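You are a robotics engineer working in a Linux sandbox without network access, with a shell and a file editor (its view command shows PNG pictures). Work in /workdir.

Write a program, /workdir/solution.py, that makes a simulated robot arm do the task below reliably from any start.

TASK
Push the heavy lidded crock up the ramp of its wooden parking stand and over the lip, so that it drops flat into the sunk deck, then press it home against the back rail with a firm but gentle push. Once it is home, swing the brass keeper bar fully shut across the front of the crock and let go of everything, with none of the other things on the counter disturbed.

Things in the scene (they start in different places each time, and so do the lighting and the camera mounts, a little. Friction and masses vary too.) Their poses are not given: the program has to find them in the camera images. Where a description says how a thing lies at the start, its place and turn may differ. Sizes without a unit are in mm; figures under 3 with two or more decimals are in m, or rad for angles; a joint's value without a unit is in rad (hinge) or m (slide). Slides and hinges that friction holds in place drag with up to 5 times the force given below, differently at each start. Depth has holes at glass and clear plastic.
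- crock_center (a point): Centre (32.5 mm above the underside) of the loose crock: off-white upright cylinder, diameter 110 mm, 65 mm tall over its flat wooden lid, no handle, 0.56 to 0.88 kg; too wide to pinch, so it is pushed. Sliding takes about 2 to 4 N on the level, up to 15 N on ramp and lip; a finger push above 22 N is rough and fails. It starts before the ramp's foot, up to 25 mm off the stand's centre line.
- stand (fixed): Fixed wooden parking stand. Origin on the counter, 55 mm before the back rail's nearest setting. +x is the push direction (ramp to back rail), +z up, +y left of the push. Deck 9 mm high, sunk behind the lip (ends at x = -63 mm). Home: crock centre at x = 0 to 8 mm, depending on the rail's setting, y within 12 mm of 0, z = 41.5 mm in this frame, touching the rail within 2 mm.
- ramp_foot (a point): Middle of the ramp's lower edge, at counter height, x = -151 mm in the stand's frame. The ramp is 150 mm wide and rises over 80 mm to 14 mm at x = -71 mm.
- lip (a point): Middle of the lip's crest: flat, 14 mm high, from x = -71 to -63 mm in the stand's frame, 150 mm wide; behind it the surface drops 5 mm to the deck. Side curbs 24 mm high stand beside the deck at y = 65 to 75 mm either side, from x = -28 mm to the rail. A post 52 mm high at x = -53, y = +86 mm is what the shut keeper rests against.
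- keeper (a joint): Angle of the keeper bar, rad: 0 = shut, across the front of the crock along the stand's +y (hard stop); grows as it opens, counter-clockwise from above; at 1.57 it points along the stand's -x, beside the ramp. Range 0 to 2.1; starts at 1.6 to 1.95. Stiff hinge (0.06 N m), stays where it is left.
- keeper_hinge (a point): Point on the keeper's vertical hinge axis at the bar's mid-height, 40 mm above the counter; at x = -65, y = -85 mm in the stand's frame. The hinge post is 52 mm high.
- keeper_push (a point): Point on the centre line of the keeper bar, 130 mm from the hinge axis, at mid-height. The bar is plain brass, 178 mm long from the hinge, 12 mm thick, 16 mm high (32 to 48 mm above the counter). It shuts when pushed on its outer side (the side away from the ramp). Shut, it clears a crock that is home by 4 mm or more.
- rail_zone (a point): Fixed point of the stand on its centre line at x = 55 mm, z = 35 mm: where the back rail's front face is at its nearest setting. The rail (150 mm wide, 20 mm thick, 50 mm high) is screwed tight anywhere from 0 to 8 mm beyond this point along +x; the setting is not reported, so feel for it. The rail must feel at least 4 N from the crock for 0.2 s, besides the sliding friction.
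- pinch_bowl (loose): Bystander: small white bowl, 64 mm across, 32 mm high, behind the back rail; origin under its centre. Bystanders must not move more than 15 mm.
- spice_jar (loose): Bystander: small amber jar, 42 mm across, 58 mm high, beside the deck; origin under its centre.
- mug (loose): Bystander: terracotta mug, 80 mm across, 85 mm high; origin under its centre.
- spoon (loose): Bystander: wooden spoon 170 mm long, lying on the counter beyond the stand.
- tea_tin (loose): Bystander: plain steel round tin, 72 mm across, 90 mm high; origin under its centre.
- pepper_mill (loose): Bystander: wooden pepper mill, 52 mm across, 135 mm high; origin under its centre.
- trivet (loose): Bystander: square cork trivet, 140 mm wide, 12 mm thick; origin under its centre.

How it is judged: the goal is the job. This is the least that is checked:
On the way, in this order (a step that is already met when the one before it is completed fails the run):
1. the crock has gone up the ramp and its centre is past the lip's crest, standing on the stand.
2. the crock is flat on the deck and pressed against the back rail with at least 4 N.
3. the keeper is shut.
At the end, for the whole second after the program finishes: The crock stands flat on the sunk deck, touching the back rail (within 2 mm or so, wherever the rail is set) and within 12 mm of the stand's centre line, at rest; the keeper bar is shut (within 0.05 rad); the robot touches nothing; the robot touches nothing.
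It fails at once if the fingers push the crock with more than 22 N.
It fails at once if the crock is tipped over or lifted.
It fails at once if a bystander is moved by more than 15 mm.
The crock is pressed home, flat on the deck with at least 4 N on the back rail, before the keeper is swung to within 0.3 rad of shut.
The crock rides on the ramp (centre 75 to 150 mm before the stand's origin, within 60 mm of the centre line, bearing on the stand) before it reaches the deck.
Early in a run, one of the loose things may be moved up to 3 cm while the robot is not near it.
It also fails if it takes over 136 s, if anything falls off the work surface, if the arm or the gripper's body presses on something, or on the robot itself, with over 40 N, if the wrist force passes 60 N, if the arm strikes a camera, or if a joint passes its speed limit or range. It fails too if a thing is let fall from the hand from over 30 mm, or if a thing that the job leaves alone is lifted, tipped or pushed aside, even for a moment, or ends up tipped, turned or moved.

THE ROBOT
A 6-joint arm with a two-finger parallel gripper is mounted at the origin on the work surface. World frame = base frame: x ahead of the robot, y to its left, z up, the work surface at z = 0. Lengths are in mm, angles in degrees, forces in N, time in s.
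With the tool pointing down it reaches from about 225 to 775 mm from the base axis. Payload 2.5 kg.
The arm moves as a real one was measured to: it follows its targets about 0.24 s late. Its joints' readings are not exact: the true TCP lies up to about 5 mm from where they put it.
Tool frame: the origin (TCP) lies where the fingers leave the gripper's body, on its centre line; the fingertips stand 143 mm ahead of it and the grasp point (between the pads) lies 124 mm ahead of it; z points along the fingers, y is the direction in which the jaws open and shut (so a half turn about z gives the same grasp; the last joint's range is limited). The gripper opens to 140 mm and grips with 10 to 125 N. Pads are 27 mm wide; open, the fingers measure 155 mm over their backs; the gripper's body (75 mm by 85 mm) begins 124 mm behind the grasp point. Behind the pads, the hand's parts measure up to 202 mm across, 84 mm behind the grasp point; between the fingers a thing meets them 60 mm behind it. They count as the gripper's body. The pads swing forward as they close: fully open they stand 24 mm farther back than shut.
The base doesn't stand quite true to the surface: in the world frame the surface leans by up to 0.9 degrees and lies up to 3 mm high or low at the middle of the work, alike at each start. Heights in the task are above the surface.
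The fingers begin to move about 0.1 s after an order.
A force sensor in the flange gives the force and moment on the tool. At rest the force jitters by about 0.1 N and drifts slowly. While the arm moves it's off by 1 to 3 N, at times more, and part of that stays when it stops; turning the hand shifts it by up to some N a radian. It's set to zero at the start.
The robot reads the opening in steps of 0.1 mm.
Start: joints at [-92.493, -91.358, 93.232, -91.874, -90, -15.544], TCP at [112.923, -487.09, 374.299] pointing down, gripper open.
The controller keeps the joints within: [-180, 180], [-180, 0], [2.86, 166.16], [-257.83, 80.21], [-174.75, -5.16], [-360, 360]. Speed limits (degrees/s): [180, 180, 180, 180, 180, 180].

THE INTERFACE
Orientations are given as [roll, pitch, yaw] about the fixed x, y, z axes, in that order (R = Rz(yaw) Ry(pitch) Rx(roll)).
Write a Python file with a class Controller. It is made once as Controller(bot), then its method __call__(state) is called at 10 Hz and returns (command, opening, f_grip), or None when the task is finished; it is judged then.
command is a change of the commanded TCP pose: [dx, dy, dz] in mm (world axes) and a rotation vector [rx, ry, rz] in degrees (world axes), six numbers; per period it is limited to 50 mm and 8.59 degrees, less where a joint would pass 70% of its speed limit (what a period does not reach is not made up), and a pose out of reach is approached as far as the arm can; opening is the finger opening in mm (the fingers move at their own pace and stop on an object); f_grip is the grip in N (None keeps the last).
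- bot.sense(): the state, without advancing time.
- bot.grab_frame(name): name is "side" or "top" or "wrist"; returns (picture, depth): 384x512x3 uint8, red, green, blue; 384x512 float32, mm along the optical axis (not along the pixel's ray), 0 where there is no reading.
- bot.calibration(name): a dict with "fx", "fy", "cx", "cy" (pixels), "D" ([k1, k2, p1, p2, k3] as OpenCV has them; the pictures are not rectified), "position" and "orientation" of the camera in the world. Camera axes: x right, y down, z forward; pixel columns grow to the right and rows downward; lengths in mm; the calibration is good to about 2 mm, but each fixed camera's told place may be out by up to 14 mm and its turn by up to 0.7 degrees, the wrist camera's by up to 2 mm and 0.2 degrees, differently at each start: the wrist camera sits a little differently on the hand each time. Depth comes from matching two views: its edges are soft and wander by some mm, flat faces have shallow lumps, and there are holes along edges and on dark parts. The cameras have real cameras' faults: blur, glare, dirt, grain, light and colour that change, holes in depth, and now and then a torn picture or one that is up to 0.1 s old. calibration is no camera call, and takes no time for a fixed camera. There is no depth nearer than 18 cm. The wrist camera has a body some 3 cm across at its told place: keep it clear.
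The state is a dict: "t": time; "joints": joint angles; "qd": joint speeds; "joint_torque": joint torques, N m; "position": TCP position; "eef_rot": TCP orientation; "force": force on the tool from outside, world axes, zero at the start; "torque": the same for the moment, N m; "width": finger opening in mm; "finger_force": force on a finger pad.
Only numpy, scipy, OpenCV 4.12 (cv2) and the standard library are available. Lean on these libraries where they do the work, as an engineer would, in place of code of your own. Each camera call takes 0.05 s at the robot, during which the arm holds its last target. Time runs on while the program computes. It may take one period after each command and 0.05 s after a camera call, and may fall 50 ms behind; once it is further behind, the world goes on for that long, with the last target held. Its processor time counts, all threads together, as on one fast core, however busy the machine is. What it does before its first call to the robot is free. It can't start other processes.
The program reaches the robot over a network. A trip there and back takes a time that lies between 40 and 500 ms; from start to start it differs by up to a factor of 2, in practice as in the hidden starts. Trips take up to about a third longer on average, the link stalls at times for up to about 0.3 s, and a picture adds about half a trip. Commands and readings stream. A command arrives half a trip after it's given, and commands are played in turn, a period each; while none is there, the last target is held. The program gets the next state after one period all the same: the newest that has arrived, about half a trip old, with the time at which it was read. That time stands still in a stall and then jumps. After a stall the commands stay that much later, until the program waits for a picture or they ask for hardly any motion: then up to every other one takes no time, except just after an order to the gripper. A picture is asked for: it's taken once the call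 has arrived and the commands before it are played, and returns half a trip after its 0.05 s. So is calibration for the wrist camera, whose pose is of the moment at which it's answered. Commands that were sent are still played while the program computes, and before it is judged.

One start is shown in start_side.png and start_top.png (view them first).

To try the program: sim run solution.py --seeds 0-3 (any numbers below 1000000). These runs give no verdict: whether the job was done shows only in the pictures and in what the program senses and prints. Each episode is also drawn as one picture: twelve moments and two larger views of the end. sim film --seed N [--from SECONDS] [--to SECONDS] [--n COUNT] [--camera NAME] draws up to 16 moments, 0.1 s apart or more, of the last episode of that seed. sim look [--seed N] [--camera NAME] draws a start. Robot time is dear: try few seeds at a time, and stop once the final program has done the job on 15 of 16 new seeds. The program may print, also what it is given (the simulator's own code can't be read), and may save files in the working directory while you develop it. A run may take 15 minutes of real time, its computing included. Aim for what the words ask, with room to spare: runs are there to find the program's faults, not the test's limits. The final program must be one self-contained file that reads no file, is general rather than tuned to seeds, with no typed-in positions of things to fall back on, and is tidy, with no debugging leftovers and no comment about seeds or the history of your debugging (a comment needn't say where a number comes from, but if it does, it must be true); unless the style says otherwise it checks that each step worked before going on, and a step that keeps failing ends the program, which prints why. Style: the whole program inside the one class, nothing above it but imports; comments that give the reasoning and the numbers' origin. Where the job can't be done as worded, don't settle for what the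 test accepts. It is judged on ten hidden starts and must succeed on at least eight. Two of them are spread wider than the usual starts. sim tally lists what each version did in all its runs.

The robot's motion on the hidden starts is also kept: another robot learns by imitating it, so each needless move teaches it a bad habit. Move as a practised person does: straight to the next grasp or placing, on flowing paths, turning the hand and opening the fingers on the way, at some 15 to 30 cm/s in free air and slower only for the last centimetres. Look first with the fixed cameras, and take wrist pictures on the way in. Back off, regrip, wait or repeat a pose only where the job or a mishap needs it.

View /workdir/start_side.png

View /workdir/start_top.png

```bash
cd /workdir; ls -la; sim --help; sim run --help; sim look --help; sim film --help; nproc; python3 -c "import matplotlib; print(matplotlib.__version__)"; python3 -V
```

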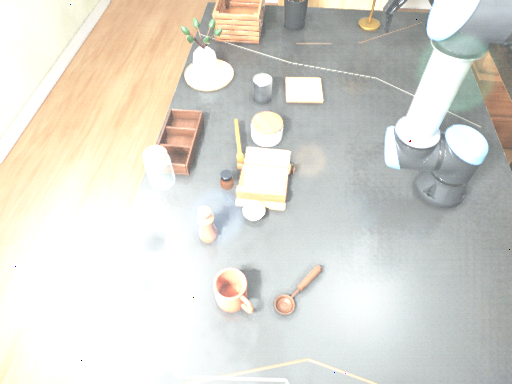

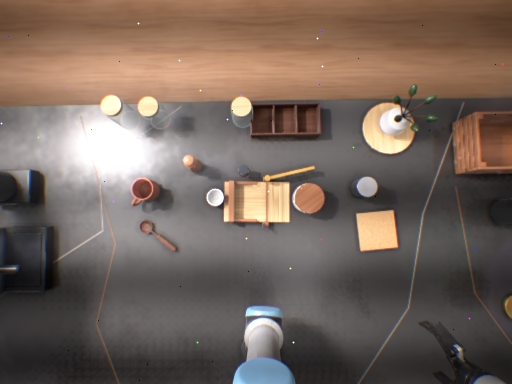

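```text
total 448
drwxr-xr-x  3 agent agent   4096 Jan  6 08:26 .
drwxr-xr-x 23 root  root    4096 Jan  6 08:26 ..
drwxr-xr-x  2 agent agent   4096 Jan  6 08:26 pics
-rw-r--r--  1 agent agent 240450 Jan  1  1970 start_side.png
-rw-r--r--  1 agent agent 204700 Jan  1  1970 start_top.png
usage: sim [-h] {run,look,film,tally} ...

positional arguments:
  {run,look,film,tally}

options:
  -h, --help            show this help message and exit
usage: sim run [-h] [--seeds SEEDS] [--film] program

positional arguments:
  program

options:
  -h, --help     show this help message and exit
  --seeds SEEDS
  --film
usage: sim look [-h] [--seed SEED] [--camera CAMERA]

options:
  -h, --help       show this help message and exit
  --seed SEED
  --camera CAMERA
usage: sim film [-h] [--seed SEED] [--from START] [--to STOP] [--n N]
                [--camera CAMERA]

options:
  -h, --help       show this help message and exit
  --seed SEED
  --from START
  --to STOP
  --n N
  --camera CAMERA
4
Python 3.13.15
Traceback (most recent call last):
  File "<string>", line 1, in <module>
    import matplotlib; print(matplotlib.__version__)
    ^^^^^^^^^^^^^^^^^
ModuleNotFoundError: No module named 'matplotlib'
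```

```bash
cd /workdir; mkdir -p data; cat > cap.py <<'E'
import numpy as np, pickle, time, os
class Controller:
    def __init__(s,bot): s.bot=bot
    def __call__(s,st):
        d={'st':st}
        for n in ('top','side','wrist'):
            t=s.bot.sense()['t']
            d[n]=(s.bot.grab_frame(n),s.bot.calibration(n))
            print(n,t,s.bot.sense()['t'],d[n][1])
        print(st)
        pickle.dump(d,open('/workdir/data/cap_%d.pkl'%time.time_ns(),'wb'))
        return None
E
time sim run cap.py --seeds 0-7; ls data pics; sim tally
```

```text
seed 0: ran (3.26 s)
  peaks (forces smoothed over 0.04 s; joint_speed as a share of its limit): {'wrist_N': 0.04, 'joint_speed': 0.0}
  printed:
    top 0.0 0.3833 {'fx': 314.92800000000005, 'fy': 314.112, 'cx': 248.756, 'cy': 193.3, 'D': array([-0.05142,  0.05377, -0.00019,  0.00067, -0.01749]), 'position': array([ 520.0557375 ,   12.79472823, 1195.66325021]), 'orientation': array([-175.63106952,    0.45386722,  -90.74796494])}
    side 0.3833 0.925 {'fx': 391.672, 'fy': 391.672, 'cx': 253.02800000000002, 'cy': 173.652, 'D': array([0., 0., 0., 0., 0.]), 'position': array([484.01297551, 806.01033278, 999.49210414]), 'orientation': array([-140.36943085,   -1.29892462, -169.95188879])}
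    wrist 0.925 1.8 {'fx': 314.368, 'fy': 313.49600000000004, 'cx': 249.52399999999997, 'cy': 193.50799999999998, 'D': array([-0.05149,  0.05464, -0.00058,  0.00043, -0.01781]), 'position': array([ 141.67249133, -552.82520954,  455.01030739]), 'orientation': array([ 1.67462256e+02,  4.06751177e-02, -1.66982727e+02])}
    {'t': 0.0, 'joints': array([-92.49395197, -91.35880798,  93.23513017, -91.8730949 ,
           -90.00021046, -15.54824109]), 'qd': array([ 0.02392944, -0.01900681, -0.06058832, -0.00167654, -0.02845783,
            0.01105338]), 'joint_torque': array([-1.20695113e-02, -2.21328538e+01, -2.37180410e+01, -2.64842547e+00,
            1.07963267e-02,  2.35035910e-03]), 'position': array([ 112.91166841, -487.07487498,  374.27393458]), 'eef_rot': array([-1.79999338e+02,  3.16559887e-03, -7.69457108e+01]), 'force': array([0., 0., 0.]), 'torque': array([-3.89479293e-05, -5.48009808e-04,  3.31496832e-04]), 'finger_force': 0.0, 'width': 139.99999999999997}
seed 1: ran (3.0 s)
  peaks (forces smoothed over 0.04 s; joint_speed as a share of its limit): {'wrist_N': 0.04, 'joint_speed': 0.0}
  printed:
    top 0.0 0.3333 {'fx': 314.92800000000005, 'fy': 314.112, 'cx': 248.756, 'cy': 193.3, 'D': array([-0.05142,  0.05377, -0.00019,  0.00067, -0.01749]), 'position': array([ 492.73730176,   26.24698133, 1210.64909456]), 'orientation': array([-175.04580509,    0.98487402,  -91.14101283])}
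    side 0.3333 0.8083 {'fx': 391.672, 'fy': 391.672, 'cx': 253.02800000000002, 'cy': 173.652, 'D': array([0., 0., 0., 0., 0.]), 'position': array([ 483.88794463,  819.36183166, 1014.99951951]), 'orientation': array([-140.39630428,    0.37339784, -172.25169161])}
    wrist 0.8083 1.5583 {'fx': 314.368, 'fy': 313.49600000000004, 'cx': 249.52399999999997, 'cy': 193.50799999999998, 'D': array([-0.05149,  0.05464, -0.00058,  0.00043, -0.01781]), 'position': array([ 141.67241399, -552.82520055,  455.01034028]), 'orientation': array([ 1.67462240e+02,  4.06724090e-02, -1.66982734e+02])}
    {'t': 0.0, 'joints': array([-92.49188932, -91.35743288,  93.23237997, -91.87515755,
           -89.99952291, -15.54342825]), 'qd': array([-0.00888605,  0.00412582, -0.05358934,  0.01609836,  0.06285743,
            0.05245898]), 'joint_torque': array([-1.08255490e-02, -2.21403761e+01, -2.37152018e+01, -2.64757357e+00,
            1.71352819e-02,  5.39772659e-03]), 'position': array([ 112.93062946, -487.09344445,  374.28957898]), 'eef_rot': array([-1.79999597e+02, -3.30607399e-04, -7.69484611e+01]), 'force': array([0., 0., 0.]), 'torque': array([0.00635175, 0.00423425, 0.00239341]), 'finger_force': 0.0, 'width': 139.99999999999997}
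seed 2: ran (3.56 s)
  peaks (forces smoothed over 0.04 s; joint_speed as a share of its limit): {'wrist_N': 0.04, 'joint_speed': 0.0}
  printed:
    top 0.0 0.4333 {'fx': 314.92800000000005, 'fy': 314.112, 'cx': 248.756, 'cy': 193.3, 'D': array([-0.05142,  0.05377, -0.00019,  0.00067, -0.01749]), 'position': array([ 511.25839055,   39.24182871, 1224.91798837]), 'orientation': array([-175.10910883,   -0.82584602,  -89.23317639])}
    side 0.4333 1.0583 {'fx': 391.672, 'fy': 391.672, 'cx': 253.02800000000002, 'cy': 173.652, 'D': array([0., 0., 0., 0., 0.]), 'position': array([ 482.50251021,  828.00226607, 1038.26171249]), 'orientation': array([-1.40460750e+02,  1.89611607e-03, -1.69648970e+02])}
    wrist 1.0583 2.0667 {'fx': 314.368, 'fy': 313.49600000000004, 'cx': 249.52399999999997, 'cy': 193.50799999999998, 'D': array([-0.05149,  0.05464, -0.00058,  0.00043, -0.01781]), 'position': array([ 141.6689754 , -552.8254208 ,  455.01215273]), 'orientation': array([ 1.67462245e+02,  4.06786504e-02, -1.66982723e+02])}
    {'t': 0.0, 'joints': array([-92.48982667, -91.35743288,  93.23306752, -91.8730949 ,
           -90.00158556, -15.54205315]), 'qd': array([-0.01480372, -0.025502  ,  0.01710991,  0.03519482,  0.03986384,
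           -0.02383971]), 'joint_torque': array([-1.20489038e-02, -2.21454326e+01, -2.37182651e+01, -2.64853983e+00,
            1.13168400e-02, -4.07634514e-03]), 'position': array([ 112.94136933, -487.07928309,  374.28007777]), 'eef_rot': array([ 1.79999153e+02,  2.87171354e-03, -7.69477735e+01]), 'force': array([0., 0., 0.]), 'torque': array([-9.75064967e-05,  9.22769820e-04,  6.95854679e-04]), 'finger_force': 0.0, 'width': 139.99999999999997}
seed 3: ran (3.02 s)
  peaks (forces smoothed over 0.04 s; joint_speed as a share of its limit): {'wrist_N': 0.04, 'joint_speed': 0.0}
  printed:
    top 0.0 0.3333 {'fx': 314.92800000000005, 'fy': 314.112, 'cx': 248.756, 'cy': 193.3, 'D': array([-0.05142,  0.05377, -0.00019,  0.00067, -0.01749]), 'position': array([ 523.352341  ,   22.94999246, 1223.92015286]), 'orientation': array([-177.0194076 ,    0.79499905,  -88.64475813])}
    side 0.3333 0.8167 {'fx': 391.672, 'fy': 391.672, 'cx': 253.02800000000002, 'cy': 173.652, 'D': array([0., 0., 0., 0., 0.]), 'position': array([ 463.40654502,  837.48949961, 1004.37216241]), 'orientation': array([-138.14477558,   -0.54347588, -170.56661564])}
    wrist 0.8167 1.575 {'fx': 314.368, 'fy': 313.49600000000004, 'cx': 249.52399999999997, 'cy': 193.50799999999998, 'D': array([-0.05149,  0.05464, -0.00058,  0.00043, -0.01781]), 'position': array([ 141.67126318, -552.82528281,  455.01006374]), 'orientation': array([ 1.67462243e+02,  4.06771406e-02, -1.66982722e+02])}
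    {'t': 0.0, 'joints': array([-92.49120177, -91.35743288,  93.23169242, -91.87378245,
           -89.99677271, -15.5441158 ]), 'qd': array([-0.02261865,  0.01947055, -0.00787353,  0.044641  ,  0.00173555,
           -0.01269587]), 'joint_torque': array([-1.68500922e-02, -2.21539281e+01, -2.37195575e+01, -2.64210413e+00,
            1.40237927e-02, -7.66845790e-04]), 'position': array([ 112.94620027, -487.09025493,  374.29308078]), 'eef_rot': array([-1.79996763e+02, -4.05209028e-04, -7.69470860e+01]), 'force': array([0., 0., 0.]), 'torque': array([-0.00500038,  0.0007832 ,  0.00381191]), 'finger_force': 0.0, 'width': 139.99999999999997}
seed 4: ran (2.95 s)
  peaks (forces smoothed over 0.04 s; joint_speed as a share of its limit): {'wrist_N': 0.04, 'joint_speed': 0.0}
  printed:
    top 0.0 0.325 {'fx': 314.92800000000005, 'fy': 314.112, 'cx': 248.756, 'cy': 193.3, 'D': array([-0.05142,  0.05377, -0.00019,  0.00067, -0.01749]), 'position': array([ 495.43293371,   11.98430625, 1210.39191723]), 'orientation': array([-174.85399507,    1.46399991,  -89.62070149])}
    side 0.325 0.7833 {'fx': 391.672, 'fy': 391.672, 'cx': 253.02800000000002, 'cy': 173.652, 'D': array([0., 0., 0., 0., 0.]), 'position': array([ 499.23183777,  789.32661495, 1029.39835623]), 'orientation': array([-141.29611559,   -0.71511221, -173.16994542])}
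    wrist 0.7833 1.5167 {'fx': 314.368, 'fy': 313.49600000000004, 'cx': 249.52399999999997, 'cy': 193.50799999999998, 'D': array([-0.05149,  0.05464, -0.00058,  0.00043, -0.01781]), 'position': array([ 141.6738114 , -552.82507896,  455.01014324]), 'orientation': array([ 1.67462247e+02,  4.06747845e-02, -1.66982723e+02])}
    {'t': 0.0, 'joints': array([-92.49188932, -91.35743288,  93.23306752, -91.8717198 ,
           -89.99952291, -15.54480335]), 'qd': array([-0.00498665,  0.0069977 , -0.02656437, -0.00310857, -0.01079224,
            0.02234135]), 'joint_torque': array([-1.30493136e-02, -2.21498834e+01, -2.37195832e+01, -2.64626498e+00,
            6.18669207e-03, -3.08330621e-03]), 'position': array([ 112.93126465, -487.07884894,  374.27767797]), 'eef_rot': array([-1.79998491e+02,  3.64378061e-03, -7.69470859e+01]), 'force': array([0., 0., 0.]), 'torque': array([ 0.00088703, -0.00165904,  0.00776348]), 'finger_force': 0.0, 'width': 139.99999999999997}
seed 5: ran (3.23 s)
  peaks (forces smoothed over 0.04 s; joint_speed as a share of its limit): {'wrist_N': 0.04, 'joint_speed': 0.0}
  printed:
    top 0.0 0.375 {'fx': 314.92800000000005, 'fy': 314.112, 'cx': 248.756, 'cy': 193.3, 'D': array([-0.05142,  0.05377, -0.00019,  0.00067, -0.01749]), 'position': array([ 506.78893686,   35.57425936, 1200.57485536]), 'orientation': array([-175.79436211,   -0.46615195,  -91.23180179])}
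    side 0.375 0.9167 {'fx': 391.672, 'fy': 391.672, 'cx': 253.02800000000002, 'cy': 173.652, 'D': array([0., 0., 0., 0., 0.]), 'position': array([ 462.56646815,  815.17293452, 1024.9621766 ]), 'orientation': array([-139.90335089,    0.9304281 , -171.46310993])}
    wrist 0.9167 1.775 {'fx': 314.368, 'fy': 313.49600000000004, 'cx': 249.52399999999997, 'cy': 193.50799999999998, 'D': array([-0.05149,  0.05464, -0.00058,  0.00043, -0.01781]), 'position': array([ 141.66880719, -552.82545116,  455.01198329]), 'orientation': array([ 1.67462250e+02,  4.06776600e-02, -1.66982713e+02])}
    {'t': 0.0, 'joints': array([-92.49120177, -91.35949553,  93.23237997, -91.87653265,
           -89.99883536, -15.546866  ]), 'qd': array([ 0.01309434,  0.04584242, -0.03620181, -0.02428089,  0.02573539,
            0.01030726]), 'joint_torque': array([-1.24818996e-02, -2.21603971e+01, -2.37253288e+01, -2.64362102e+00,
            4.64706773e-03,  2.72644784e-03]), 'position': array([ 112.93900269, -487.08940812,  374.30932115]), 'eef_rot': array([-1.79999856e+02, -3.82687795e-03, -7.69443357e+01]), 'force': array([0., 0., 0.]), 'torque': array([-0.0074715 , -0.00262781, -0.00063742]), 'finger_force': 0.0, 'width': 139.99999999999997}
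seed 6: ran (3.43 s)
  peaks (forces smoothed over 0.04 s; joint_speed as a share of its limit): {'wrist_N': 0.04, 'joint_speed': 0.0}
  printed:
    top 0.0 0.4167 {'fx': 314.92800000000005, 'fy': 314.112, 'cx': 248.756, 'cy': 193.3, 'D': array([-0.05142,  0.05377, -0.00019,  0.00067, -0.01749]), 'position': array([ 530.46187498,   11.49837405, 1208.34901493]), 'orientation': array([-1.76358304e+02,  1.59579306e-01, -8.90913050e+01])}
    side 0.4167 1.0083 {'fx': 391.672, 'fy': 391.672, 'cx': 253.02800000000002, 'cy': 173.652, 'D': array([0., 0., 0., 0., 0.]), 'position': array([ 480.99020057,  813.89487655, 1019.14662181]), 'orientation': array([-139.53616433,   -0.79036231, -171.30102314])}
    wrist 1.0083 1.95 {'fx': 314.368, 'fy': 313.49600000000004, 'cx': 249.52399999999997, 'cy': 193.50799999999998, 'D': array([-0.05149,  0.05464, -0.00058,  0.00043, -0.01781]), 'position': array([ 141.67237383, -552.8252019 ,  455.00997982]), 'orientation': array([ 1.67462246e+02,  4.06782074e-02, -1.66982710e+02])}
    {'t': 0.0, 'joints': array([-92.49463952, -91.35949553,  93.23237997, -91.87447   ,
           -90.00227311, -15.54205315]), 'qd': array([-0.02545369,  0.03667398, -0.0095708 , -0.00685543, -0.00409258,
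            0.0258816 ]), 'joint_torque': array([-1.48330892e-02, -2.21504889e+01, -2.37186447e+01, -2.64088924e+00,
            1.68068007e-02,  2.62088450e-03]), 'position': array([ 112.89805716, -487.08843871,  374.30572094]), 'eef_rot': array([ 1.79997385e+02, -9.18511407e-04, -7.69525864e+01]), 'force': array([0., 0., 0.]), 'torque': array([ 0.00092412, -0.00500005,  0.00344772]), 'finger_force': 0.0, 'width': 139.99999999999997}
seed 7: ran (3.63 s)
  peaks (forces smoothed over 0.04 s; joint_speed as a share of its limit): {'wrist_N': 0.04, 'joint_speed': 0.0}
  printed:
    top 0.0 0.4417 {'fx': 314.92800000000005, 'fy': 314.112, 'cx': 248.756, 'cy': 193.3, 'D': array([-0.05142,  0.05377, -0.00019,  0.00067, -0.01749]), 'position': array([ 487.44540682,   12.72374282, 1196.63730902]), 'orientation': array([-174.43817823,    1.33371014,  -88.08535427])}
    side 0.4417 1.0917 {'fx': 391.672, 'fy': 391.672, 'cx': 253.02800000000002, 'cy': 173.652, 'D': array([0., 0., 0., 0., 0.]), 'position': array([ 463.75366466,  805.96772356, 1024.92161823]), 'orientation': array([-141.73119601,    0.798201  , -171.60813076])}
    wrist 1.0917 2.1333 {'fx': 314.368, 'fy': 313.49600000000004, 'cx': 249.52399999999997, 'cy': 193.50799999999998, 'D': array([-0.05149,  0.05464, -0.00058,  0.00043, -0.01781]), 'position': array([ 141.67397727, -552.82513642,  455.00903179]), 'orientation': array([ 1.67462253e+02,  4.06747990e-02, -1.66982731e+02])}
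    {'t': 0.0, 'joints': array([-92.49395197, -91.35674533,  93.23169242, -91.8772202 ,
           -89.99952291, -15.54617845]), 'qd': array([-0.01872326, -0.00244679, -0.01055943,  0.02234696,  0.05045839,
           -0.01637681]), 'joint_torque': array([-1.31982660e-02, -2.21440213e+01, -2.37232942e+01, -2.63541856e+00,
            6.92137025e-03, -7.92177845e-03]), 'position': array([ 112.91255767, -487.10982403,  374.29329992]), 'eef_rot': array([ 1.79999850e+02, -2.31781233e-03, -7.69477735e+01]), 'force': array([0., 0., 0.]), 'torque': array([ 0.00589218, -0.00205377, -0.00544027]), 'finger_force': 0.0, 'width': 139.99999999999997}
8 run
data:
cap_1799224026325153266.pkl
cap_1799224026350175624.pkl
cap_1799224026667666195.pkl
cap_1799224026705081903.pkl
cap_1799224031534254395.pkl
cap_1799224031788577500.pkl
cap_1799224032349785327.pkl
cap_1799224032448161851.pkl

pics:
version 1, cap.py: 8 runs, on seeds 0-7; peak wrist force 0 N, highest fall 0 mm, largest shift of a thing to be left alone 0 mm
The program as it stands hasn't run.

real	0m11.724s
user	0m0.022s
sys	0m0.011s
```

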